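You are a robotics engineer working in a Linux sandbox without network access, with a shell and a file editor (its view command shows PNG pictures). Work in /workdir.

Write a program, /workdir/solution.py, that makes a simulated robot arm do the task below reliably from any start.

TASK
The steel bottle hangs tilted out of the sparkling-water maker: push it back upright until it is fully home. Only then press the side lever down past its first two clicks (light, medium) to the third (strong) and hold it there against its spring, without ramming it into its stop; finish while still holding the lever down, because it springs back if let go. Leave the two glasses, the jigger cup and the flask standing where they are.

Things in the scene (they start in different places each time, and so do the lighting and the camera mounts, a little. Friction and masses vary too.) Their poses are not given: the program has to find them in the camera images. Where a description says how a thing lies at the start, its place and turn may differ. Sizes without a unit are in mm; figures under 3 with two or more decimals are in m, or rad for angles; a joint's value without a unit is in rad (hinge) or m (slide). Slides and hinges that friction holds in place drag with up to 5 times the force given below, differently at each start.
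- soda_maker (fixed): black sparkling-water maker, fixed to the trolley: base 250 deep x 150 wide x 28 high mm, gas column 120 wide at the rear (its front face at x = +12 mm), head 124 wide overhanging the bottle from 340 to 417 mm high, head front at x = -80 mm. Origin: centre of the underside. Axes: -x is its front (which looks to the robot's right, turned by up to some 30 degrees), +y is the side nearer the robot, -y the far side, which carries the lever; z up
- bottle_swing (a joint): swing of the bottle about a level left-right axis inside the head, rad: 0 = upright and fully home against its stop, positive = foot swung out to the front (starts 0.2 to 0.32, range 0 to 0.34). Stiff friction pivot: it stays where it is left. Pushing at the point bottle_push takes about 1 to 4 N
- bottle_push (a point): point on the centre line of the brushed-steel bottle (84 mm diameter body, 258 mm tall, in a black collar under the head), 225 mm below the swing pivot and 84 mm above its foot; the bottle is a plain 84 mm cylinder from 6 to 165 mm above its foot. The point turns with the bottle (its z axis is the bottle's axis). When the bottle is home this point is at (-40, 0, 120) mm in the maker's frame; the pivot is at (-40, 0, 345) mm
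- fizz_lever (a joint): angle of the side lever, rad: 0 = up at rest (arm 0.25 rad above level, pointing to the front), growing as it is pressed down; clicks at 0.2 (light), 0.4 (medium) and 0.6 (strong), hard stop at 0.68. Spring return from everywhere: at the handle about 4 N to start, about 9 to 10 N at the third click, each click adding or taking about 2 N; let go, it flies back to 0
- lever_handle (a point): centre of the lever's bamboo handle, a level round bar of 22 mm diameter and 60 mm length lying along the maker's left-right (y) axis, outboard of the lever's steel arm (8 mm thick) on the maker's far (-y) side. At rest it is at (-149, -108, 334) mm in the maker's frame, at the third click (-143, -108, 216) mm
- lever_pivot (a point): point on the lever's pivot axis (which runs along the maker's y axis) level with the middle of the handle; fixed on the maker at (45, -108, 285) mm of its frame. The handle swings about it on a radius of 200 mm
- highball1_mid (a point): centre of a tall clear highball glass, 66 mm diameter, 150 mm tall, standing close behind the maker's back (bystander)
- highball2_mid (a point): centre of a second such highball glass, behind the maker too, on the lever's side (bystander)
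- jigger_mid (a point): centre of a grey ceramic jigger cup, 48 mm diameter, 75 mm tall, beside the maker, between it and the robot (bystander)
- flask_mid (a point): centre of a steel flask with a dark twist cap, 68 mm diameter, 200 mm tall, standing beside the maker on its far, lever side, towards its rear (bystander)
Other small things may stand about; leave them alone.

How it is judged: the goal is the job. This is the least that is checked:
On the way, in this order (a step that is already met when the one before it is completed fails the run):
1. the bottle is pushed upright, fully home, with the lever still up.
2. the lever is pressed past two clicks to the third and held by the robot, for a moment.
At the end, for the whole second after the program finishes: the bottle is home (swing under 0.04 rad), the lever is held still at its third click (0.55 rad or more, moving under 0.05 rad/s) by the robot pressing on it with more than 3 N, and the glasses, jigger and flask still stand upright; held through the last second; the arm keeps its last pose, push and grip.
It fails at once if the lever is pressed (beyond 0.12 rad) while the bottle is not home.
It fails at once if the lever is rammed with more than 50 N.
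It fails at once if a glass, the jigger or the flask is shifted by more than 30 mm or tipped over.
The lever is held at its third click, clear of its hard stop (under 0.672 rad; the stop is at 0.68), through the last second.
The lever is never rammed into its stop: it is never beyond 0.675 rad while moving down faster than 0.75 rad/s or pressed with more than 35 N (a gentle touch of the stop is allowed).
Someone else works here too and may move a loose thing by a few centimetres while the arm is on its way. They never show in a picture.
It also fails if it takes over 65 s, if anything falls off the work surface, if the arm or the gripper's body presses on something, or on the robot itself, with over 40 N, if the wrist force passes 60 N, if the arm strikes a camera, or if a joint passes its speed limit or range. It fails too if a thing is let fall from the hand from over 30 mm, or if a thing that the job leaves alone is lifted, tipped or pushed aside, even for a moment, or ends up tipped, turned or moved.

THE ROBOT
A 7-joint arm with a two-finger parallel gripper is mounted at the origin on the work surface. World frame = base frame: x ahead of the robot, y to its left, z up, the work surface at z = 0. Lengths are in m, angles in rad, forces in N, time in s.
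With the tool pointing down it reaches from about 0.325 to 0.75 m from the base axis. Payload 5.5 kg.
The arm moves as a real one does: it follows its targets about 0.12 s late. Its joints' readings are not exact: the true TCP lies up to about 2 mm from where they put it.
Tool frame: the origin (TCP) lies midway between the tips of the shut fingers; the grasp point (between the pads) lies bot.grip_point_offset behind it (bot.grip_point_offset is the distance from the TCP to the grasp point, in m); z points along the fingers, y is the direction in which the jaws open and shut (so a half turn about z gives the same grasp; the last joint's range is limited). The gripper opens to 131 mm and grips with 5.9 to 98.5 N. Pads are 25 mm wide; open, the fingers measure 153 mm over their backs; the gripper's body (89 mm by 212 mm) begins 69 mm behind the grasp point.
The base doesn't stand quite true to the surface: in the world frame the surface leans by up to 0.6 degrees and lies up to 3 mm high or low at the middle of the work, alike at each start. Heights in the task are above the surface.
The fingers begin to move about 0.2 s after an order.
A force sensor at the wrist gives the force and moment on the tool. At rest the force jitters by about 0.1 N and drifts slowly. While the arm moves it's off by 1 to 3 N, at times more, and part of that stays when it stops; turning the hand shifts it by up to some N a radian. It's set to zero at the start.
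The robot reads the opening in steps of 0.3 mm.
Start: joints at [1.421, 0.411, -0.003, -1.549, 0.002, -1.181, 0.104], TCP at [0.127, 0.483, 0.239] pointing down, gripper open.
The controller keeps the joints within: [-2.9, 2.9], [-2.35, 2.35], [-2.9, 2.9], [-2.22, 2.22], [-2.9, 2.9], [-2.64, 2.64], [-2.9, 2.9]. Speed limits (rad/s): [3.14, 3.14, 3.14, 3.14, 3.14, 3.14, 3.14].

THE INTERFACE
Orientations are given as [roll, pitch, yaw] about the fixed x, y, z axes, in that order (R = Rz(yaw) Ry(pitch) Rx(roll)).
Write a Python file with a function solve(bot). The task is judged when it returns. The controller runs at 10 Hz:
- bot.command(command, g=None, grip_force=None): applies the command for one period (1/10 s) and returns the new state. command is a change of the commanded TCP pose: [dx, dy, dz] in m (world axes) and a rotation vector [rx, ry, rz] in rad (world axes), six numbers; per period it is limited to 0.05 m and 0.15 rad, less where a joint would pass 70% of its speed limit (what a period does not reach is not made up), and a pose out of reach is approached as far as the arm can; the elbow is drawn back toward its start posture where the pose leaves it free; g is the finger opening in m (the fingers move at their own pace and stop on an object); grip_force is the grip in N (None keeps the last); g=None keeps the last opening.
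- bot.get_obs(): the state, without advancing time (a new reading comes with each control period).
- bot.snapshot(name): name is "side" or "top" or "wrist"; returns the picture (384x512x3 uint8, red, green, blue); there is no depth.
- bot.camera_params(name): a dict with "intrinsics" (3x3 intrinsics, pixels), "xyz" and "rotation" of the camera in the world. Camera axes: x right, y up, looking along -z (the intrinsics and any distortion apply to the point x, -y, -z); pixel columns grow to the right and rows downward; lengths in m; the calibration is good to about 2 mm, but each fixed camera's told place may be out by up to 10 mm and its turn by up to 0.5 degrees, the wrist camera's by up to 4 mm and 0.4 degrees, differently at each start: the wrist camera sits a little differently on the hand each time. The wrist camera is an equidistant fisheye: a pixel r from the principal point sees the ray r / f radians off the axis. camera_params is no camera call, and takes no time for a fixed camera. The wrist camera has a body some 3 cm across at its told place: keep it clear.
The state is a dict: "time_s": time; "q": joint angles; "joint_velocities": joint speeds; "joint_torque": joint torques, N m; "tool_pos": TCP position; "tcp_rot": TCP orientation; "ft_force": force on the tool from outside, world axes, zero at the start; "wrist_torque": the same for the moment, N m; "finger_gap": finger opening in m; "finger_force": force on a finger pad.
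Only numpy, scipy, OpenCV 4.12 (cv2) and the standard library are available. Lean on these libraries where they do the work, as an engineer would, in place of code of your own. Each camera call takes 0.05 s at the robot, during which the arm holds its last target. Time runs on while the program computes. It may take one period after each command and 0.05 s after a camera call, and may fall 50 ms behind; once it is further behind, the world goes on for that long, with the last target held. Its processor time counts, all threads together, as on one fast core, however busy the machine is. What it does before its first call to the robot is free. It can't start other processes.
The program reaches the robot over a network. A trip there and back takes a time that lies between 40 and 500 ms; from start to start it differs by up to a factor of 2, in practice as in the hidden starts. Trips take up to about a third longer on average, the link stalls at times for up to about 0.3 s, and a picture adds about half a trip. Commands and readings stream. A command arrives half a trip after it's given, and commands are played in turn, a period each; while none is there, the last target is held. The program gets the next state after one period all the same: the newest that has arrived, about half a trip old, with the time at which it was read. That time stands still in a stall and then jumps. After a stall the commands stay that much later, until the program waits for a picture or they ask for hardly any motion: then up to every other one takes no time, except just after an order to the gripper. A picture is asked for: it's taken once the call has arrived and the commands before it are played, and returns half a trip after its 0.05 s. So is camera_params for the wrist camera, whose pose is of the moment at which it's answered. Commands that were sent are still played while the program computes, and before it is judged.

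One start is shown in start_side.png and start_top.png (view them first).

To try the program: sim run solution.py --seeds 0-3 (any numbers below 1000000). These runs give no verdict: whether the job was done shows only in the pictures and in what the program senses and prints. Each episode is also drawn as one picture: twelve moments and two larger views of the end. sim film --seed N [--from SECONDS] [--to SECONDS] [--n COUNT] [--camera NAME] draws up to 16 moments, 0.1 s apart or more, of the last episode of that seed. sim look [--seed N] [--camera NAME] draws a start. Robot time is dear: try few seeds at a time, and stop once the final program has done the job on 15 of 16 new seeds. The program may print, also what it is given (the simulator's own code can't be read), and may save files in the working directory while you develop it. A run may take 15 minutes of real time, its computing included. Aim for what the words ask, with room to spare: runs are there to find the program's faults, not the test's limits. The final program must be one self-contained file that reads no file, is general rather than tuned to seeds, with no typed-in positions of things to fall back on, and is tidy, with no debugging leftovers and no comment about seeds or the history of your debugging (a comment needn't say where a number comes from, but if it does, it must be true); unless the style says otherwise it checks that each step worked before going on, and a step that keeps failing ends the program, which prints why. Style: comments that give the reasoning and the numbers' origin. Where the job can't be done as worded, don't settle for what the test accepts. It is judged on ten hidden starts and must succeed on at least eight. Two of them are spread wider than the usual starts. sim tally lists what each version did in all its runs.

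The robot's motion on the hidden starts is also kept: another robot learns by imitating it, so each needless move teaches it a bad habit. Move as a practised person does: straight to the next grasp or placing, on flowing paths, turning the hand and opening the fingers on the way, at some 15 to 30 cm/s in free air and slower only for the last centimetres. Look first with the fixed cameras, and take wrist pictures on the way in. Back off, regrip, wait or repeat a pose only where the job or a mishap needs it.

View /workdir/start_side.png

View /workdir/start_top.png

```bash
cd /workdir; ls -la; sim --help; sim run --help; sim look --help; sim film --help; nproc; python3 -c "import matplotlib; print('mpl')"
```

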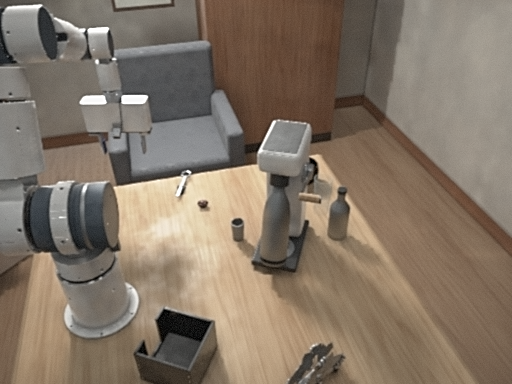

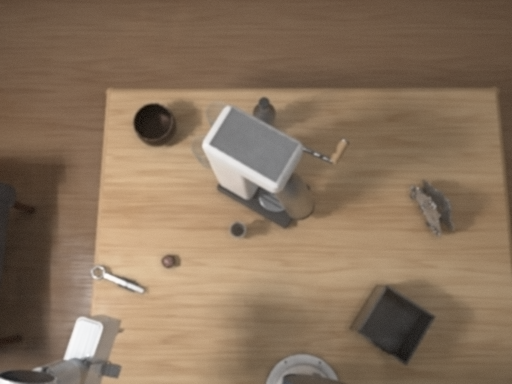

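```text
total 512
drwxr-xr-x  3 agent agent   4096 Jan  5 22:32 .
drwxr-xr-x 23 root  root    4096 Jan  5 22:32 ..
drwxr-xr-x  2 agent agent   4096 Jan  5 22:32 pics
-rw-r--r--  1 agent agent 276796 Jan  1  1970 start_side.png
-rw-r--r--  1 agent agent 231863 Jan  1  1970 start_top.png
usage: sim [-h] {run,look,film,tally} ...

positional arguments:
  {run,look,film,tally}

options:
  -h, --help            show this help message and exit
usage: sim run [-h] [--seeds SEEDS] [--film] program

positional arguments:
  program

options:
  -h, --help     show this help message and exit
  --seeds SEEDS
  --film
usage: sim look [-h] [--seed SEED] [--camera CAMERA]

options:
  -h, --help       show this help message and exit
  --seed SEED
  --camera CAMERA
usage: sim film [-h] [--seed SEED] [--from START] [--to STOP] [--n N]
                [--camera CAMERA]

options:
  -h, --help       show this help message and exit
  --seed SEED
  --from START
  --to STOP
  --n N
  --camera CAMERA
4
Traceback (most recent call last):
  File "<string>", line 1, in <module>
    import matplotlib; print('mpl')
    ^^^^^^^^^^^^^^^^^
ModuleNotFoundError: No module named 'matplotlib'
```

```bash
cd /workdir; for s in 0 1 2; do sim look --seed $s; done; sim look --seed 0 --camera wrist; sim look --seed 0 --camera top; ls -la pics; sim tally; python3 -c "import cv2,scipy,numpy;print(cv2.__version__,scipy.__version__,numpy.__version__)"
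```

```text
picture: /workdir/pics/look_1.png
picture: /workdir/pics/look_2.png
picture: /workdir/pics/look_3.png
picture: /workdir/pics/look_4.png
picture: /workdir/pics/look_5.png
total 1276
drwxr-xr-x 2 agent agent   4096 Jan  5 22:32 .
drwxr-xr-x 3 agent agent   4096 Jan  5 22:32 ..
-rw-r--r-- 1 agent agent 277421 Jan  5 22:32 look_1.png
-rw-r--r-- 1 agent agent 279306 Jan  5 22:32 look_2.png
-rw-r--r-- 1 agent agent 277653 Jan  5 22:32 look_3.png
-rw-r--r-- 1 agent agent 221375 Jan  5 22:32 look_4.png
-rw-r--r-- 1 agent agent 232097 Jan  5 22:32 look_5.png
no runs yet
4.12.0 1.16.1 2.3.5
```

View /workdir/pics/look_2.png

View /workdir/pics/look_4.png

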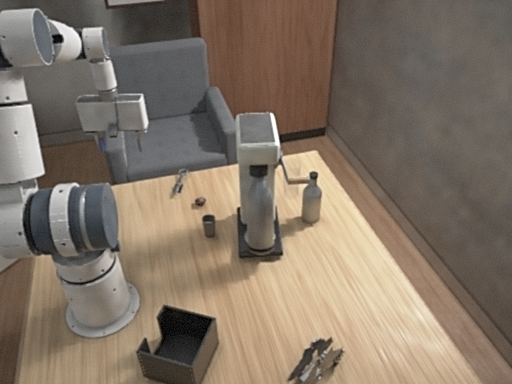

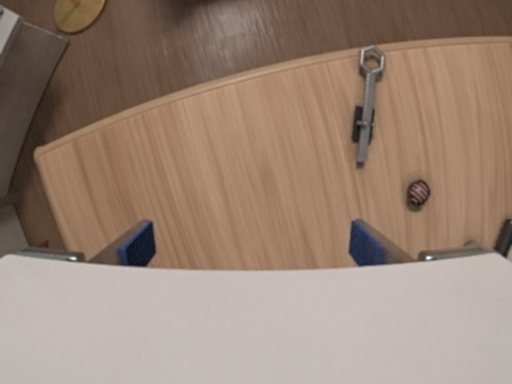

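```bash
cd /workdir; mkdir -p data; cat > probe.py <<'E'
import numpy as np, pickle, time, os
def solve(bot):
    d={}
    o=bot.get_obs(); d['obs']=o
    for n in ('top','side','wrist'):
        d[n]=bot.snapshot(n); d[n+'_p']=bot.camera_params(n)
        print(n,d[n+'_p'],bot.get_obs()['time_s'])
    print(o,bot.grip_point_offset,[a for a in dir(bot) if a[0]!='_'])
    fn='data/p_%d.pkl'%time.time_ns(); print(fn)
    pickle.dump(d,open(fn,'wb'))
E
time sim run probe.py --seeds 0-3; ls data pics
```

```text
seed 0: ran (2.13 s)
  peaks (forces smoothed over 0.04 s; joint_speed as a share of its limit): {'wrist_N': 0.13, 'joint_speed': 0.0}
  printed:
    top {'intrinsics': array([[446.90355703,   0.        , 254.97921888],
           [  0.        , 446.90355703, 204.187934  ],
           [  0.        ,   0.        ,   1.        ]]), 'xyz': array([0.30412093, 0.11502552, 1.33069468]), 'rotation': array([ 0.18901115, -0.00292995, -1.58090877])} 0.1667
    side {'intrinsics': array([[457.72959059,   0.        , 254.79855358],
           [  0.        , 457.72959059, 196.37469872],
           [  0.        ,   0.        ,   1.        ]]), 'xyz': array([ 0.2370613 , -0.98234562,  1.08939199]), 'rotation': array([ 0.90707447,  0.00330475, -0.25136858])} 0.4167
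    wrist {'intrinsics': array([[297.31863964,   0.        , 254.51411384],
           [  0.        , 297.31863964, 194.98621878],
           [  0.        ,   0.        ,   1.        ]]), 'xyz': array([0.14660364, 0.54911704, 0.41952637]), 'rotation': array([-0.23306447,  0.00217601, -0.25695453])} 0.7833
    {'time_s': 0.0, 'q': array([ 1.42072562,  0.41147899, -0.0020865 , -1.54924069,  0.00274827,
           -1.18111534,  0.10391456]), 'joint_velocities': array([-1.97566365e-04, -8.40783441e-04, -2.23686535e-04,  3.63396584e-04,
            3.52917005e-04,  2.25723618e-03,  8.49295075e-05]), 'joint_torque': array([-7.32235435e-01, -8.37604261e+01, -5.09378073e+00,  2.99781894e+01,
           -1.90965081e+00, -5.95886108e-04,  2.43721902e-02]), 'tool_pos': array([0.12631289, 0.48372837, 0.2382457 ]), 'tcp_rot': array([-3.13991952e+00,  4.17830130e-04,  1.31385461e+00]), 'ft_force': array([0., 0., 0.]), 'wrist_torque': array([-0.00306467, -0.00198234, -0.00460975]), 'finger_force': 0.0, 'finger_gap': 0.13107000000000002} 0.0115 ['IKError', 'camera_params', 'command', 'get_obs', 'grip_point_offset', 'snapshot']
    data/p_1799188502442160941.pkl
seed 1: ran (1.95 s)
  peaks (forces smoothed over 0.04 s; joint_speed as a share of its limit): {'wrist_N': 0.13, 'joint_speed': 0.0}
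  printed:
    top {'intrinsics': array([[446.90355703,   0.        , 254.97921888],
           [  0.        , 446.90355703, 204.187934  ],
           [  0.        ,   0.        ,   1.        ]]), 'xyz': array([0.28180433, 0.12713478, 1.34873023]), 'rotation': array([ 0.19723185,  0.01015934, -1.61201272])} 0.1417
    side {'intrinsics': array([[457.72959059,   0.        , 254.79855358],
           [  0.        , 457.72959059, 196.37469872],
           [  0.        ,   0.        ,   1.        ]]), 'xyz': array([ 0.23685278, -0.96841031,  1.10427229]), 'rotation': array([ 0.89429778,  0.03005273, -0.27565941])} 0.3333
    wrist {'intrinsics': array([[297.31863964,   0.        , 254.51411384],
           [  0.        , 297.31863964, 194.98621878],
           [  0.        ,   0.        ,   1.        ]]), 'xyz': array([0.1466024 , 0.5491174 , 0.41952853]), 'rotation': array([-0.23306459,  0.00217448, -0.25695735])} 0.6083
    {'time_s': 0.0, 'q': array([ 1.42073571,  0.41148823, -0.00210057, -1.54925073,  0.00275112,
           -1.18108867,  0.10389462]), 'joint_velocities': array([-6.61918978e-05, -5.07139332e-04,  1.49034855e-03,  1.14060149e-03,
            4.65689733e-04,  1.57530013e-03,  3.42316035e-04]), 'joint_torque': array([-7.28678788e-01, -8.37339613e+01, -5.08105812e+00,  3.00096928e+01,
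           -1.88607628e+00,  9.56846211e-03,  2.39578222e-02]), 'tool_pos': array([0.12631427, 0.48373039, 0.23823863]), 'tcp_rot': array([-3.13992175e+00,  4.10113807e-04,  1.31387060e+00]), 'ft_force': array([0., 0., 0.]), 'wrist_torque': array([ 0.00454895, -0.01040778,  0.00307925]), 'finger_force': 0.0, 'finger_gap': 0.13107000000000002} 0.0115 ['IKError', 'camera_params', 'command', 'get_obs', 'grip_point_offset', 'snapshot']
    data/p_1799188502482128473.pkl
seed 2: ran (2.05 s)
  peaks (forces smoothed over 0.04 s; joint_speed as a share of its limit): {'wrist_N': 0.13, 'joint_speed': 0.0}
  printed:
    top {'intrinsics': array([[446.90355703,   0.        , 254.97921888],
           [  0.        , 446.90355703, 204.187934  ],
           [  0.        ,   0.        ,   1.        ]]), 'xyz': array([0.29681411, 0.14219165, 1.35837236]), 'rotation': array([ 0.1941448 , -0.02838217, -1.5569006 ])} 0.2333
    side {'intrinsics': array([[457.72959059,   0.        , 254.79855358],
           [  0.        , 457.72959059, 196.37469872],
           [  0.        ,   0.        ,   1.        ]]), 'xyz': array([ 0.23440364, -0.96198136,  1.12674612]), 'rotation': array([ 0.8814017 , -0.0058954 , -0.26656595])} 0.4167
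    wrist {'intrinsics': array([[297.31863964,   0.        , 254.51411384],
           [  0.        , 297.31863964, 194.98621878],
           [  0.        ,   0.        ,   1.        ]]), 'xyz': array([0.14659999, 0.54911385, 0.41953217]), 'rotation': array([-0.23306332,  0.00217378, -0.25695818])} 0.7083
    {'time_s': 0.0, 'q': array([ 1.42074928,  0.41148858, -0.00209408, -1.54924163,  0.00274015,
           -1.18108057,  0.10390134]), 'joint_velocities': array([ 1.26086995e-03, -1.48688767e-04,  1.05874683e-03, -2.91564936e-04,
            3.54785203e-04,  1.11689518e-03,  6.46065469e-05]), 'joint_torque': array([-7.32712871e-01, -8.37582530e+01, -5.12061190e+00,  2.99779007e+01,
           -1.90240049e+00,  1.20024412e-03, -4.25370584e-03]), 'tool_pos': array([0.12630972, 0.483741  , 0.2382417 ]), 'tcp_rot': array([-3.13992751e+00,  3.92591042e-04,  1.31388756e+00]), 'ft_force': array([0., 0., 0.]), 'wrist_torque': array([ 0.00114564,  0.00597686, -0.00325522]), 'finger_force': 0.0, 'finger_gap': 0.13107000000000002} 0.0115 ['IKError', 'camera_params', 'command', 'get_obs', 'grip_point_offset', 'snapshot']
    data/p_1799188502423839987.pkl
seed 3: ran (2.08 s)
  peaks (forces smoothed over 0.04 s; joint_speed as a share of its limit): {'wrist_N': 0.13, 'joint_speed': 0.0}
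  printed:
    top {'intrinsics': array([[446.90355703,   0.        , 254.97921888],
           [  0.        , 446.90355703, 204.187934  ],
           [  0.        ,   0.        ,   1.        ]]), 'xyz': array([0.30937862, 0.12564246, 1.35836803]), 'rotation': array([ 0.16248485,  0.00279331, -1.54757282])} 0.1667
    side {'intrinsics': array([[457.72959059,   0.        , 254.79855358],
           [  0.        , 457.72959059, 196.37469872],
           [  0.        ,   0.        ,   1.        ]]), 'xyz': array([ 0.2165385 , -0.95465286,  1.09208909]), 'rotation': array([ 0.89652041, -0.00441837, -0.26514244])} 0.4
    wrist {'intrinsics': array([[297.31863964,   0.        , 254.51411384],
           [  0.        , 297.31863964, 194.98621878],
           [  0.        ,   0.        ,   1.        ]]), 'xyz': array([0.14660819, 0.54911475, 0.41952823]), 'rotation': array([-0.23306407,  0.00217183, -0.25696447])} 0.725
    {'time_s': 0.0, 'q': array([ 1.4207395 ,  0.41148676, -0.00210415, -1.54924278,  0.00276469,
           -1.18109398,  0.10390452]), 'joint_velocities': array([ 7.91917772e-04,  2.86210784e-05,  3.43058963e-04, -8.23892333e-05,
           -8.04716367e-05,  3.46729251e-04, -5.25516667e-05]), 'joint_torque': array([-7.05844172e-01, -8.37469516e+01, -5.10679490e+00,  2.99537317e+01,
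           -1.90308853e+00,  1.65610946e-02,  2.94811450e-02]), 'tool_pos': array([0.12630964, 0.48373262, 0.23824126]), 'tcp_rot': array([-3.13991026e+00,  4.07204336e-04,  1.31385607e+00]), 'ft_force': array([0., 0., 0.]), 'wrist_torque': array([-0.00302752, -0.0042088 , -0.00643599]), 'finger_force': 0.0, 'finger_gap': 0.13107000000000002} 0.0115 ['IKError', 'camera_params', 'command', 'get_obs', 'grip_point_offset', 'snapshot']
    data/p_1799188503236305876.pkl
4 run
data:
p_1799188502423839987.pkl
p_1799188502442160941.pkl
p_1799188502482128473.pkl
p_1799188503236305876.pkl

pics:
look_1.png
look_2.png
look_3.png
look_4.png
look_5.png

real	0m4.353s
user	0m0.028s
sys	0m0.004s
```

```bash
cd /workdir; mv data/p_1799188502442160941.pkl data/s0.pkl; mv data/p_1799188502482128473.pkl data/s1.pkl; mv data/p_1799188502423839987.pkl data/s2.pkl; mv data/p_1799188503236305876.pkl data/s3.pkl
cat > probe.py <<'E'
import numpy as np, pickle, time, os
def solve(bot):
    d={}
    for n in ('top','side'):
        d[n]=bot.snapshot(n); d[n+'_p']=bot.camera_params(n)
    fn='data/p_%d.pkl'%time.time_ns(); print(fn)
    pickle.dump(d,open(fn,'wb'))
E
cat > ren.py <<'E'
import sys,re,os
pre=sys.argv[1]
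for l in sys.stdin:
    m=re.match(r'seed (\d+)',l)
    if m: s=m.group(1)
    m=re.search(r'data/p_\d+.pkl',l)
    if m: os.rename(m.group(0),f'data/{pre}{s}.pkl')
    else: print(l,end='')
E
sim run probe.py --seeds 4-15 | python3 ren.py s | grep seed
cat > geo.py <<'E'
import numpy as np, pickle, cv2
from scipy.spatial.transform import Rotation as Rot
def load(s): return pickle.load(open(f'data/s{s}.pkl','rb'))
def camR(p): return Rot.from_euler('xyz',p['rotation']).as_matrix()@np.diag([1,-1,-1])
def proj(p,X):
    c=(np.atleast_2d(X)-p['xyz'])@camR(p); u=c@p['intrinsics'].T; return u[:,:2]/u[:,2:]
def ray(p,uv):
    d=camR(p)@np.linalg.solve(p['intrinsics'],[uv[0],uv[1],1]); return d/np.linalg.norm(d)
def atz(p,uv,z):
    d=ray(p,uv); return p['xyz']+d*(z-p['xyz'][2])/d[2]
E
python3 - <<'E'
from geo import *
for n,(x0,y0,w,h) in (('top',(140,50,256,220)),('side',(170,80,220,220))):
    t=[cv2.resize(load(s)[n][y0:y0+h,x0:x0+w,::-1],None,fx=1.8,fy=1.8,interpolation=cv2.INTER_CUBIC) for s in range(16)]
    cv2.imwrite(f'pics/m_{n}.png',np.vstack([np.hstack(t[i:i+4]) for i in range(0,16,4)]))
E
```

View /workdir/pics/m_top.png

View /workdir/pics/m_side.png

```text
seed 4: ran (1.7 s)
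seed 5: ran (1.87 s)
seed 6: ran (1.73 s)
seed 7: ran (1.77 s)
seed 8: ran (1.88 s)
seed 9: ran (1.68 s)
seed 10: ran (1.67 s)
seed 11: ran (1.67 s)
seed 12: ran (1.83 s)
seed 13: ran (1.71 s)
seed 14: ran (1.83 s)
seed 15: ran (1.72 s)
```

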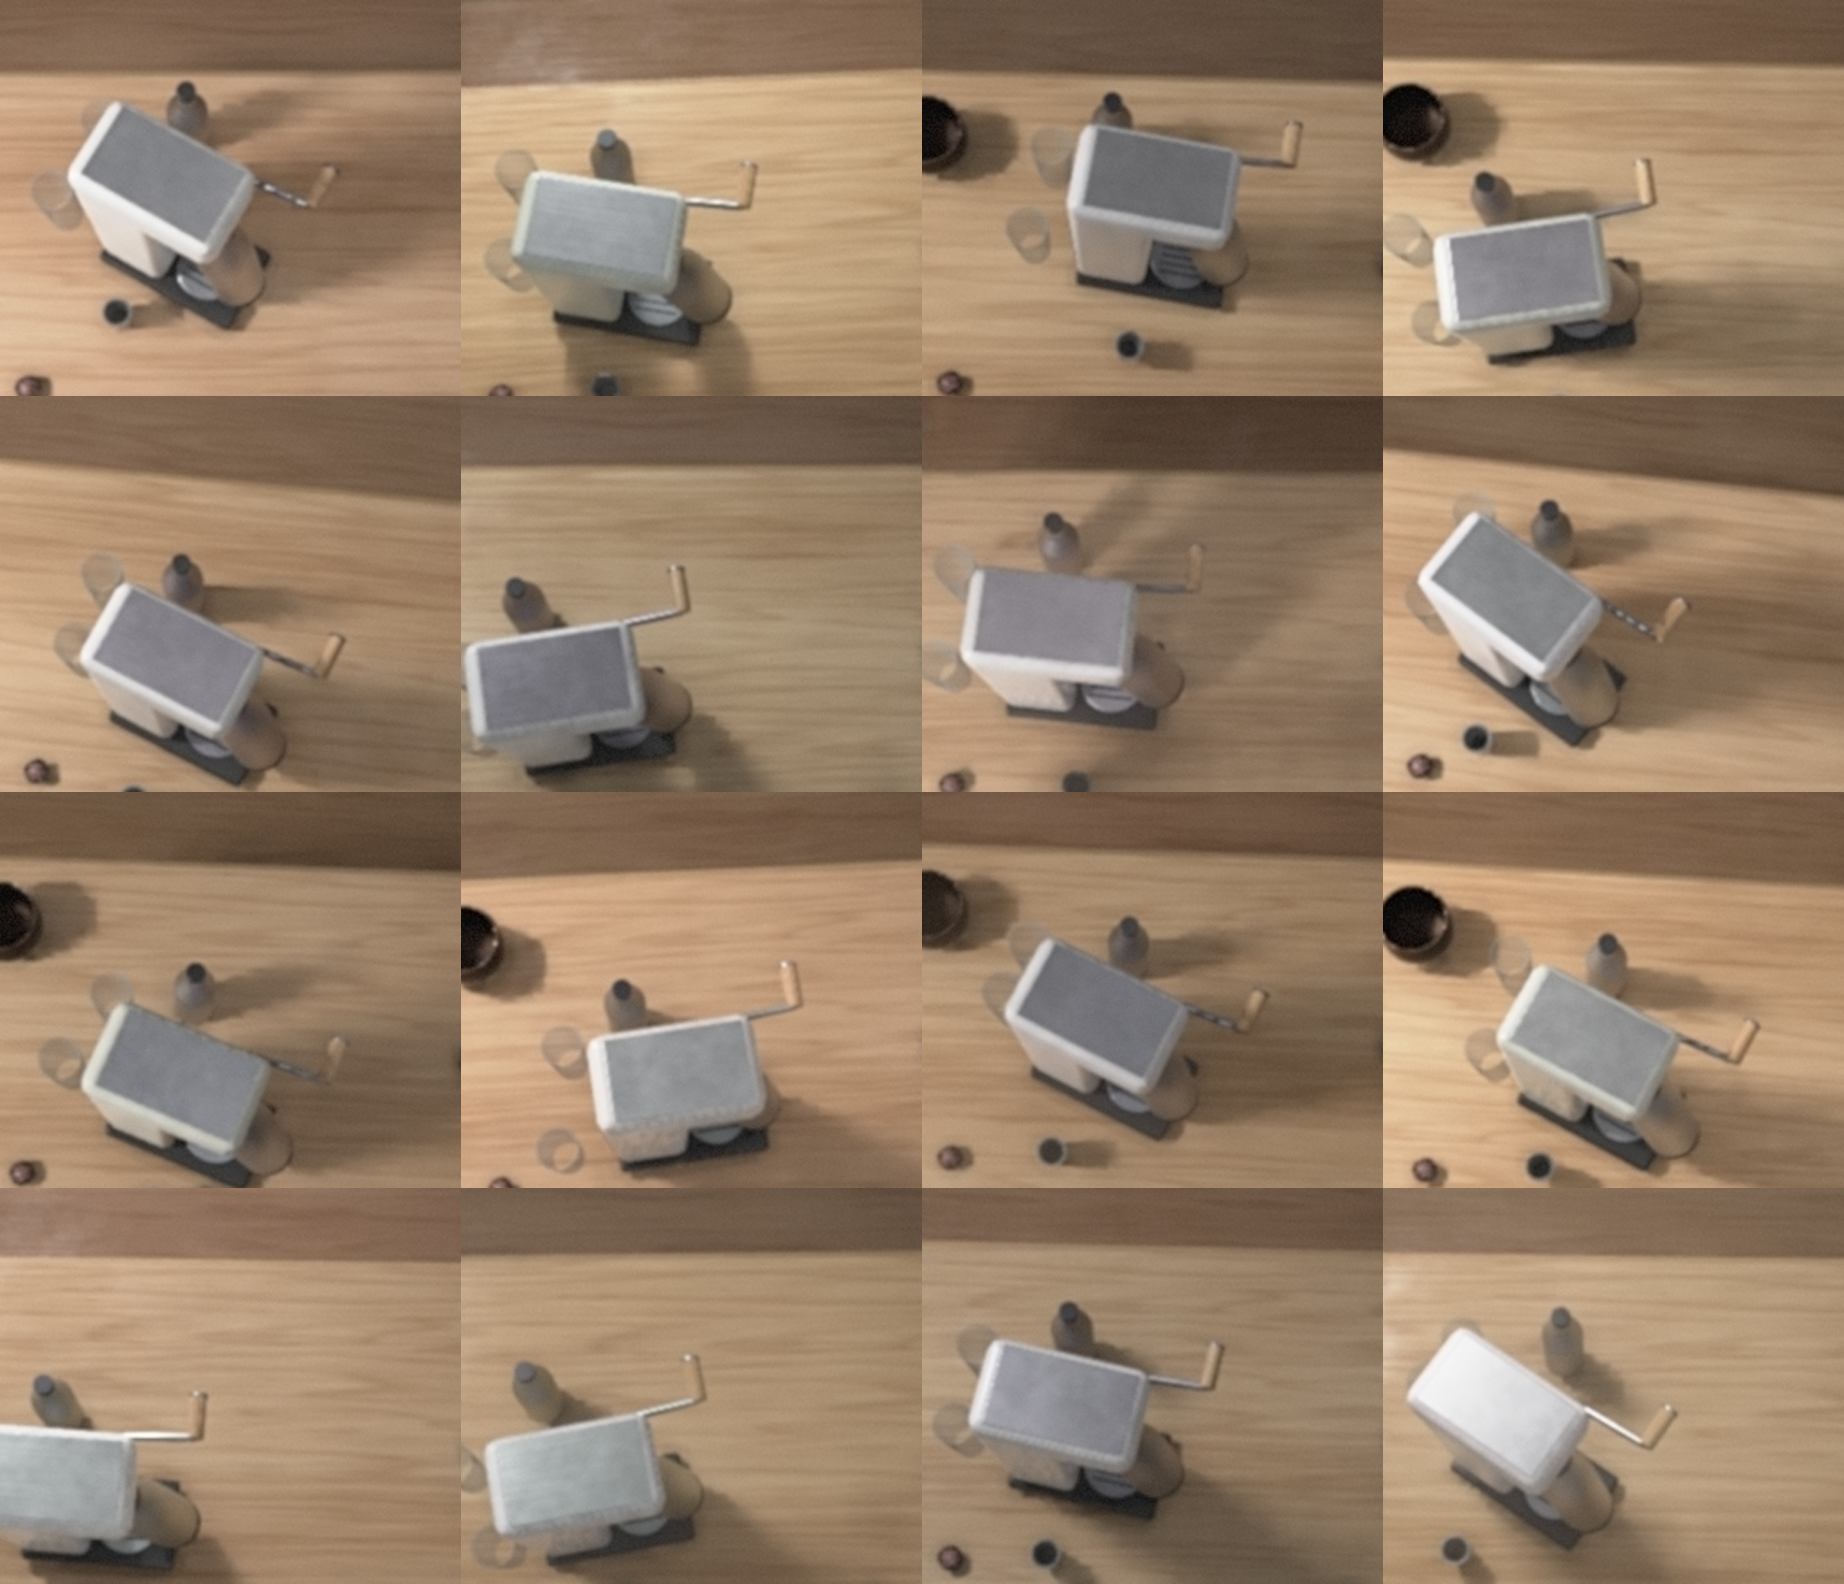

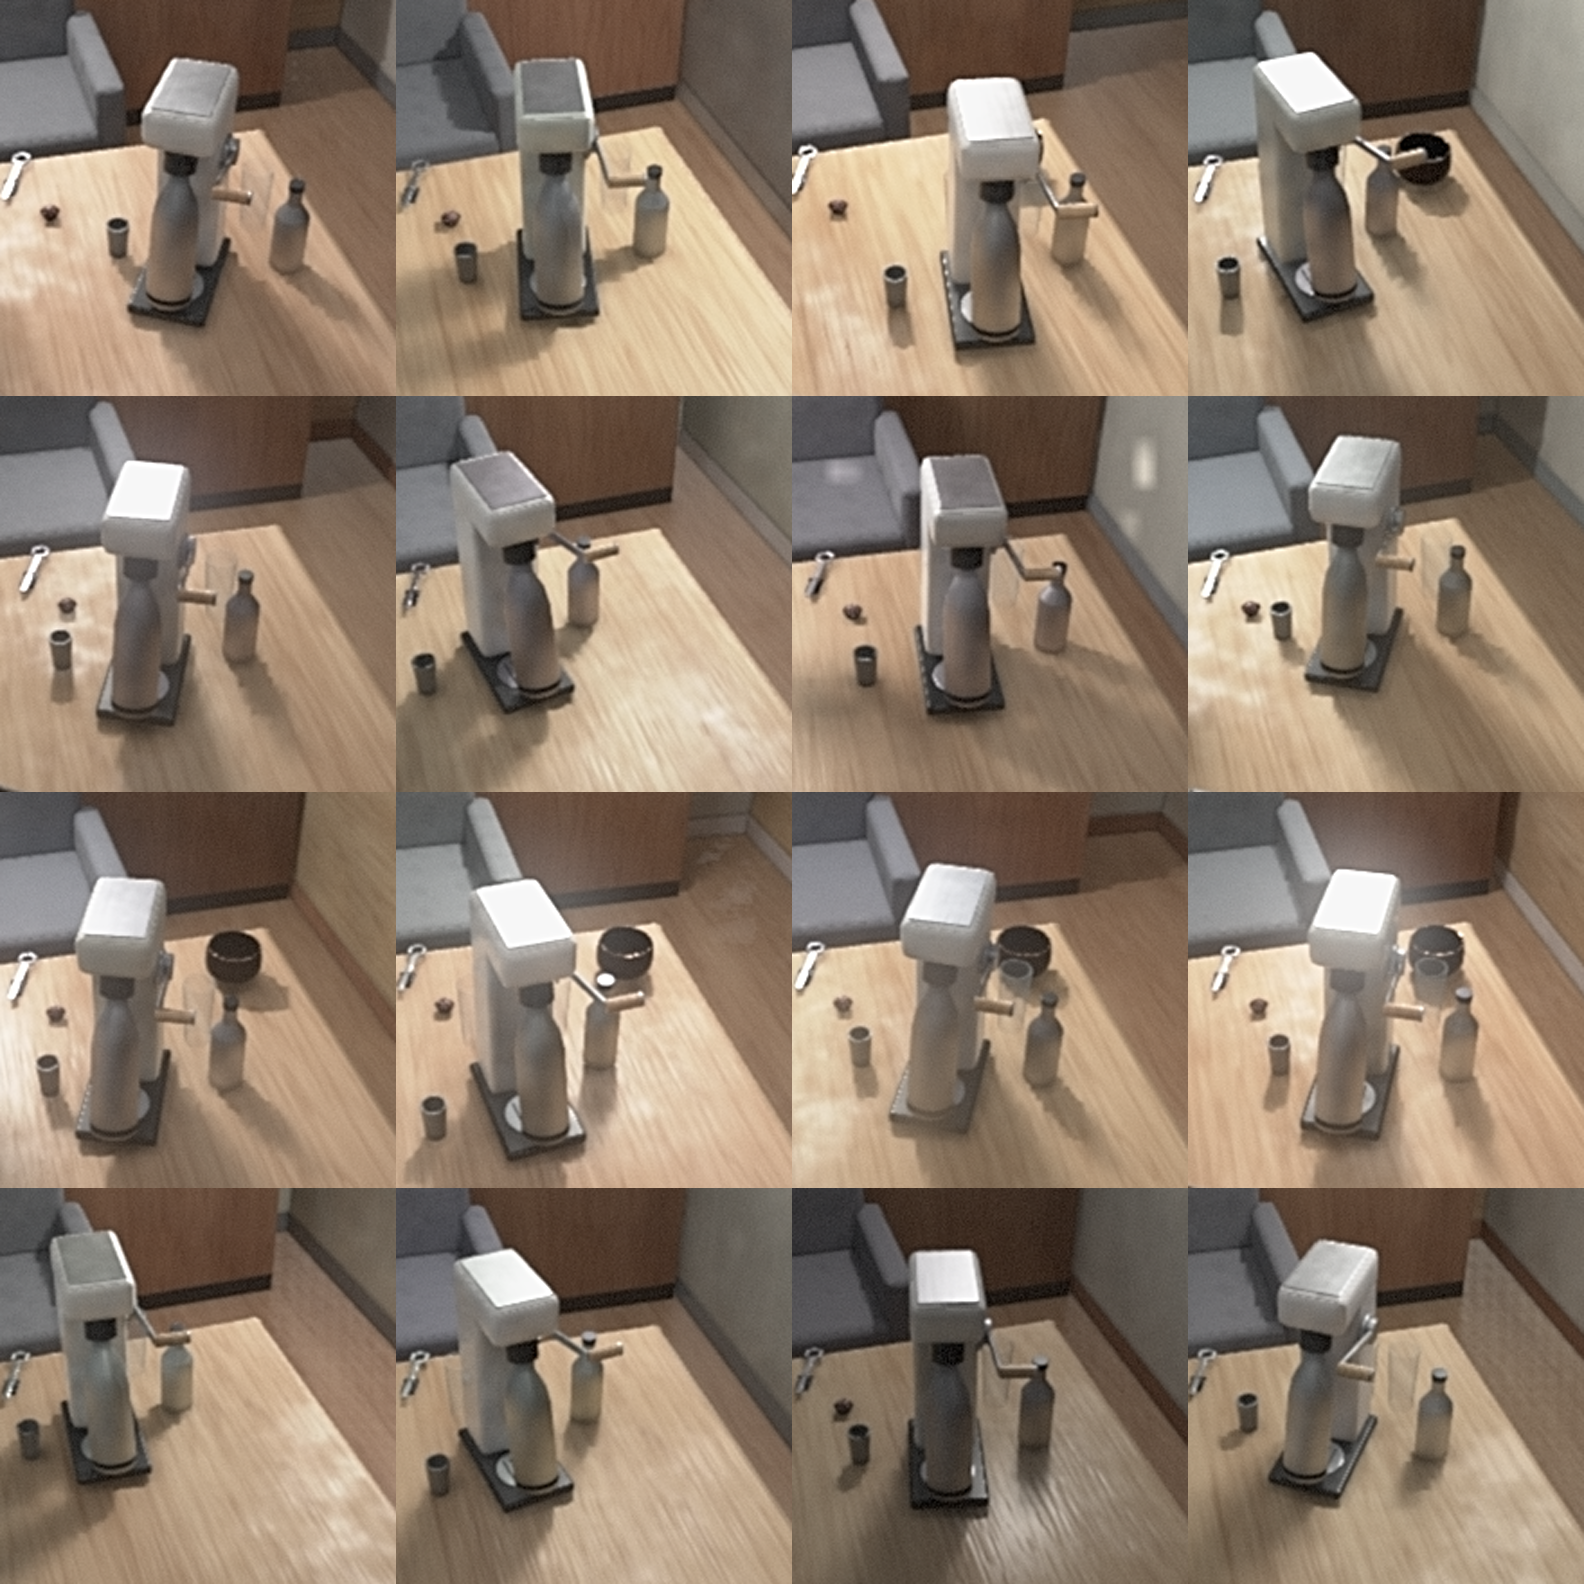

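```bash
cd /workdir; python3 - <<'E'
from geo import *
d=load(2)
a=cv2.resize(d['top'][90:250,190:370,::-1],None,fx=5,fy=5,interpolation=cv2.INTER_CUBIC)
b=cv2.resize(d['side'][118:278,230:360,::-1],None,fx=5,fy=5,interpolation=cv2.INTER_CUBIC)
cv2.imwrite('pics/z.png',np.hstack([a,b]))
E
```

View /workdir/pics/z.png

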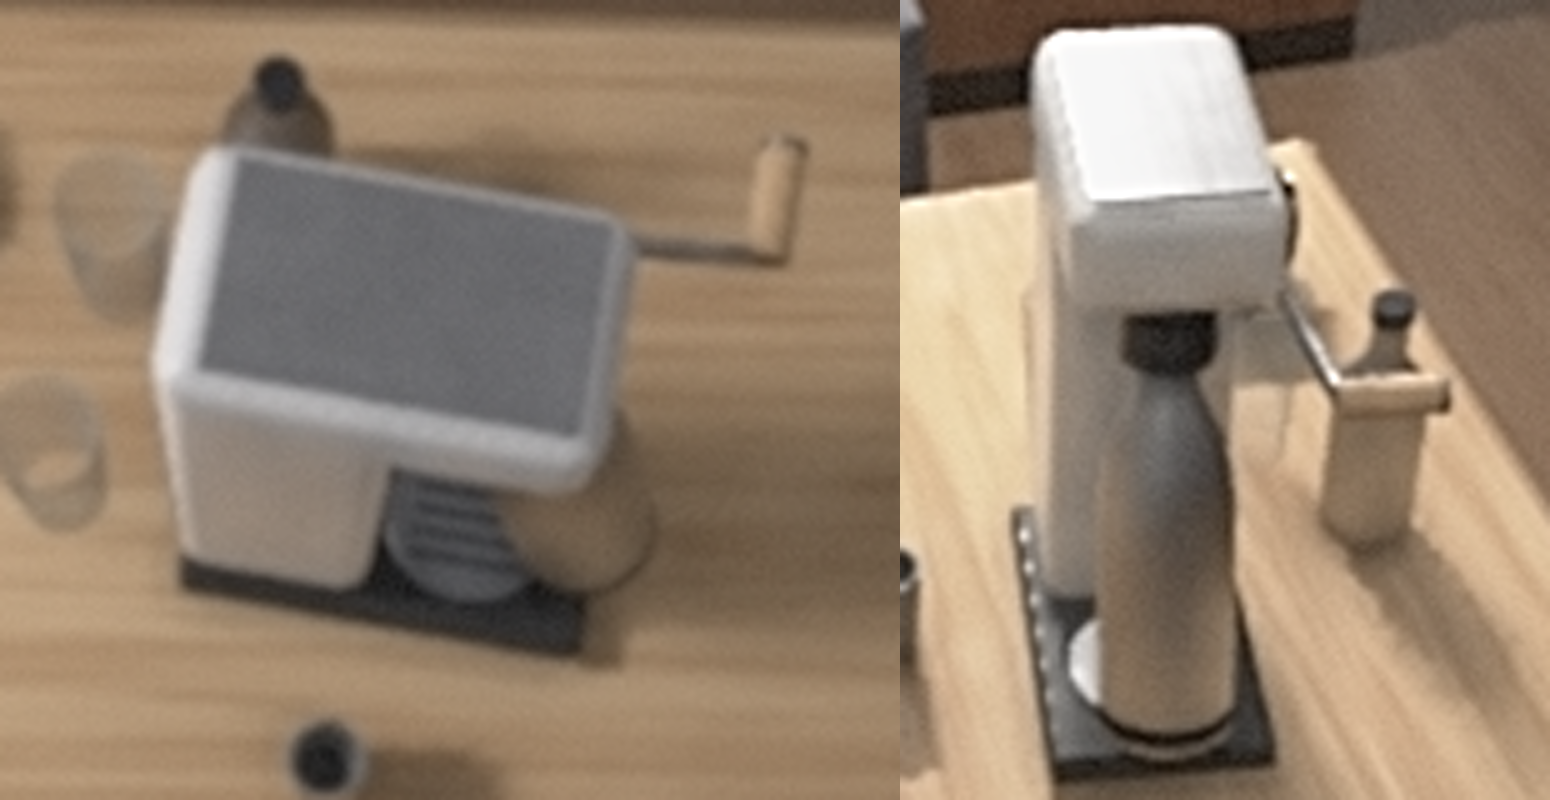

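```bash
cd /workdir; cat > vis.py <<'E'
import cv2
import numpy as np
from scipy.ndimage import map_coordinates, maximum_filter
from scipy.optimize import least_squares
from scipy.spatial.transform import Rotation as Rot

D=dict(hb=.122,hr=.015,ht=.415,cb=.120,cr=.015,br=.004,pf=-.070,pb=.100,pw=.052,hw=.062,hf=-.08,bw=.075,bl=.125,hx=-.149)
SWING_PIVOT=np.array([-.040,0,.345])
def unit(v): return v/np.linalg.norm(v,axis=-1,keepdims=True)
def on_bottle(p,swing): return SWING_PIVOT+Rot.from_euler('y',swing).apply(p)
def boxes(D):
    return [((-D['bl'],-D['bw'],0),(D['bl'],D['bw'],.028),D['br']),
      ((.012,-.06,0.0),(D['cb'],.06,.40),D['cr']),
      ((D['hf'],-D['hw'],.34),(D['hb'],D['hw'],D['ht']),D['hr'])]
def rods(D,swing):
    out=[]
    for lo,hi,r in boxes(D):
        lo,hi=np.add(lo,r),np.subtract(hi,r)
        for ax in range(3):
            for c in np.ndindex(2,2,2):
                if not c[ax]:
                    a=np.where(c,hi,lo); b=a.copy(); b[ax]=hi[ax]; out.append((a,b,r))
    P=[(D['pf'],-D['pw'],.417),(D['pb'],-D['pw'],.417),(D['pb'],D['pw'],.417),(D['pf'],D['pw'],.417)]
    out+=[(P[i-1],P[i],0) for i in range(4)]
    out.append(((D['hx'],-.078,.334),(D['hx'],-.138,.334),.011))
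    out.append((on_bottle([0,0,-.303],swing),on_bottle([0,0,-.144],swing),.042))
    return out
def samples(D,swing,eye,counts=None,step=.008):
    P,T,I=[],[],[];cs=[]
    for i,(a,b,r) in enumerate(rods(D,swing)):
        a,b=np.array(a),np.array(b)
        n=max(1,int(np.linalg.norm(b-a)/step)) if counts is None else counts[i]; cs.append(n)
        c=a+np.outer((np.arange(n)+.5)/n,b-a); t=unit(b-a)
        v=eye-c; v-=np.outer(v@t,t); s=r/np.linalg.norm(v,axis=1,keepdims=True); v=unit(v)
        for sg in ((1,-1) if r else (1,)):
            P.append(c+r*(s*v+sg*np.sqrt(1-s*s)*np.cross(t,v))); T.append(np.tile(t,(n,1))); I+= [i]*n
    return np.vstack(P),np.vstack(T),np.array(I),cs
def visible(D,swing,eye,P):
    q=P[:,None]+unit(eye-P)[:,None]*np.geomspace(.001,.45,40)[:,None]
    hid=np.zeros(q.shape[:2],bool)
    for lo,hi,r in boxes(D):
        hid|=np.linalg.norm(q-np.clip(q,np.add(lo,r),np.subtract(hi,r)),axis=2)<r-.0004
    b=(q-SWING_PIVOT)@Rot.from_euler('y',swing).as_matrix()
    hid|=np.hypot(b[...,0],b[...,1])<np.interp(b[...,2],[-.309,-.144,-.1,-.051,0],[.0415,.0415,.036,.02,.025],left=0,right=0)
    return ~hid.any(1)
class View:
    def __init__(s,im,p,fish=False):
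        s.im=im;s.K=p['intrinsics'];s.eye=np.array(p['xyz']);s.fish=fish
        s.R=Rot.from_euler('xyz',p['rotation']).as_matrix()@np.diag([1,-1,-1])
        f=cv2.GaussianBlur(np.log(im.astype(np.float32)+40),(0,0),.8)
        s.gx=cv2.Sobel(f,-1,1,0,scale=1/8);s.gy=cv2.Sobel(f,-1,0,1,scale=1/8)
    def project(s,X,e=np.zeros(6)):
        c=(X-s.eye-e[:3])@(Rot.from_rotvec(e[3:]).as_matrix()@s.R)
        if s.fish:
            r=np.hypot(c[...,:1],c[...,1:2])+1e-9; u=c[...,:2]*np.arctan2(r,c[...,2:])/r
        else: u=c[...,:2]/c[...,2:]
        return u*s.K[0,0]+s.K[:2,2]
    def contrast(s,uv,n):
        m=uv.astype(np.float32)
        g=cv2.remap(s.gx,m,None,cv2.INTER_LINEAR)*n[:,None,:1]+cv2.remap(s.gy,m,None,cv2.INTER_LINEAR)*n[:,None,1:]
        return np.linalg.norm(g,axis=2)
    def maps(s,tol):
        out=[]
        xx,xy,yy=(s.gx*s.gx).sum(2),(s.gx*s.gy).sum(2),(s.gy*s.gy).sum(2)
        for a in np.arange(8)*np.pi/8:
            c,si=float(np.cos(a)),float(np.sin(a))
            ac=np.abs(xx*c*c+2*xy*c*si+yy*si*si)
            m=np.clip((np.sqrt(ac)-1.5*np.sqrt(np.abs(xx+yy-ac)))/.06,0,1)
            out.append(cv2.blur(cv2.dilate(m,np.ones((tol,tol))),(3,3)))
        return np.array(out)
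def frame(p): return Rot.from_euler('zxy',[p[2],p[4],p[5]]).as_matrix(),np.array([p[0],p[1],p[3]])
def outline(v,p,swing,step=.008):
    R,o=frame(p); eye=(v.eye-o)@R
    P,T,I,_=samples(D,swing,eye,step=step); k=visible(D,swing,eye,P)
    return P[k],T[k],I[k]
def normals(v,W,T,e=np.zeros(6)):
    uv=v.project(W,e); t=unit(v.project(W+.001*T,e)-uv); return uv,t[:,::-1]*[1,-1]
def coarse(v):
    M=v.maps(5); xs=np.arange(.3,.8,.01); ys=np.arange(-.25,.45,.01); yaws=np.pi/2+np.radians(np.arange(-50,51,5))
    G=np.stack(np.meshgrid(xs,ys,[0],indexing='ij'),-1)
    S=[]
    for yaw in yaws:
        p=[xs.mean(),ys.mean(),yaw,0,0,0];R,o=frame(p)
        P,T,I=outline(v,p,.26,.016); k=I<41;P,T=P[k]@R.T,T[k]@R.T
        _,n=normals(v,P+o,T); b=np.round(np.arctan2(n[:,1],n[:,0])*8/np.pi).astype(int)%8
        uv=np.rint(v.project(G+P)).astype(int)
        S.append(M[b,uv[...,1].clip(0,383),uv[...,0].clip(0,511)].mean(2))
    S=np.array(S); pk=np.argwhere(S==maximum_filter(S,5)); pk=pk[np.argsort(-S[tuple(pk.T)])][:3]
    return [(S[k,i,j],np.array([xs[i],ys[j],yaws[k],0,0,0])) for k,i,j in pk]
def match(v,uv,n,reach):
    o=np.arange(-reach,reach+.01,.25)
    c=v.contrast(uv[:,None]+n[:,None]*o[:,None],n)
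    pk=(c==maximum_filter(c,(1,5))); pk[:,[0,-1]]=False
    sc=pk*np.minimum(c,.1)*np.exp(-.5*(o/(.7*reach))**2)
    j=sc.argmax(1); ok=(sc.max(1)>0)&(c[np.arange(len(c)),j]>.025)
    return uv+n*o[j][:,None],ok
def refine(views,p,swing=.26,reaches=(9,6,4,2.5,2)):
    sig=np.r_[1,1,1,.002,.005,.005,np.concatenate([[.002]*3+[.0035]*3 if v.fish else [.005]*3+[.0045]*3 for v in views])]
    x0=np.r_[p[:3],np.zeros(len(sig)-3)];x=x0.copy()
    for reach in reaches:
        R,o=frame(x);ms=[];fr=[]
        for v,e in zip(views,x[6:].reshape(-1,6)):
            P,T,I=outline(v,x,swing);k=I<41;P,T=P[k],T[k]
            uv,n=normals(v,P@R.T+o,T@R.T,e); m,ok=match(v,uv,n,reach); ms.append((P[ok],m[ok],n[ok]));fr.append(ok.mean())
        def res(x):
            R,o=frame(x)
            r=np.concatenate([((v.project(P@R.T+o,e)-m)*n).sum(1) for v,e,(P,m,n) in zip(views,x[6:].reshape(-1,6),ms)])
            s=reach/4
            return np.r_[np.sign(r)*s*np.sqrt(np.log1p((r/s)**2))/1.5,(x-x0)/sig]
        x=least_squares(res,x,x_scale=.01,max_nfev=6).x
    return x,fr
def draw(v,x,e,swing,f=3,half=90):
    R,o=frame(x);P,T,I=outline(v,x,swing);uv=v.project(P@R.T+o,e)
    im=cv2.resize(v.im[...,::-1],None,fx=f,fy=f,interpolation=cv2.INTER_CUBIC)
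    for u in uv: cv2.circle(im,tuple(np.rint((u+.5)*f-.5).astype(int).tolist()),1,(0,255,0),-1)
    if not half: return im
    c=(uv.min(0)+uv.max(0))/2
    return cv2.getRectSubPix(im,(2*half*f,2*half*f),tuple((np.round(c*f)+.5).tolist()))
E
cat > t1.py <<'E'
from vis import *
from geo import load
import time,pickle
np.set_printoptions(precision=3,suppress=True,linewidth=200)
t=[];X={}
for s in range(16):
    d=load(s);t0=time.process_time();V=[View(d[n],d[n+'_p']) for n in('top','side')]
    c=coarse(V[0]);t1=time.process_time();x,fr=refine(V,c[0][1]);X[s]=x
    print(s,np.array([a for a,_ in c]),c[0][1][:3],x[:6],np.array(fr),'%.2f %.2f'%(t1-t0,time.process_time()-t1))
    t+=[draw(v,x,e,.26) for v,e in zip(V,x[6:].reshape(-1,6))]
pickle.dump(X,open('data/X.pkl','wb'))
cv2.imwrite('pics/z.png',np.vstack([np.hstack([t[2*s+k] for s in (0,3,15)]) for k in (0,1)]))
E
OMP_NUM_THREADS=1 python3 t1.py
```

View /workdir/pics/z.png

```text
0 [0.902 0.55  0.549] [0.6   0.15  1.047] [ 0.595  0.153  1.061 -0.     0.004  0.013] [0.837 0.882] 1.03 0.21
1 [0.801 0.56  0.532] [0.53  0.19  1.309] [ 0.538  0.186  1.354 -0.     0.006  0.007] [0.841 0.965] 1.06 0.27
2 [0.977 0.585 0.538] [0.61  0.07  1.396] [0.603 0.074 1.404 0.001 0.001 0.002] [0.95  0.891] 0.98 0.19
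3 [0.874 0.636 0.588] [0.47  0.19  1.745] [ 0.475  0.197  1.728 -0.     0.002 -0.001] [0.876 0.948] 0.92 0.20
4 [0.872 0.643 0.567] [0.48  0.15  1.134] [0.485 0.154 1.186 0.001 0.006 0.006] [0.876 0.906] 0.94 0.21
5 [0.796 0.589 0.551] [0.47  0.23  1.658] [0.467 0.235 1.708 0.001 0.002 0.007] [0.759 0.933] 0.95 0.21
6 [0.831 0.568 0.5  ] [0.55  0.19  1.484] [ 0.552  0.189  1.5    0.001  0.005 -0.001] [0.837 0.89 ] 1.01 0.21
7 [0.928 0.63  0.599] [0.55  0.22  1.047] [ 0.552  0.227  1.049 -0.     0.001  0.002] [0.857 0.906] 0.99 0.21
8 [0.899 0.606 0.55 ] [0.47  0.12  1.222] [0.466 0.124 1.197 0.    0.003 0.003] [0.885 0.907] 1.03 0.21
9 [0.846 0.565 0.549] [0.48  0.09  1.658] [0.478 0.095 1.682 0.    0.002 0.001] [0.84  0.899] 1.00 0.20
10 [0.939 0.586 0.558] [0.53  0.13  1.134] [0.525 0.136 1.121 0.002 0.006 0.006] [0.889 0.886] 0.95 0.21
11 [0.903 0.613 0.593] [0.5   0.12  1.134] [0.504 0.117 1.144 0.001 0.005 0.006] [0.879 0.886] 0.97 0.22
12 [0.758 0.614 0.574] [0.45  0.28  1.571] [0.447 0.29  1.52  0.001 0.004 0.006] [0.637 0.887] 1.01 0.20
13 [0.763 0.516 0.506] [0.48  0.22  1.745] [0.472 0.219 1.751 0.    0.003 0.004] [0.799 0.911] 0.96 0.21
14 [0.81  0.591 0.561] [0.53  0.19  1.309] [ 0.535  0.184  1.36  -0.     0.001  0.003] [0.81  0.922] 0.98 0.21
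15 [0.858 0.595 0.504] [0.53 0.24 0.96] [0.528 0.232 0.984 0.001 0.007 0.01 ] [0.811 0.926] 0.98 0.20
```

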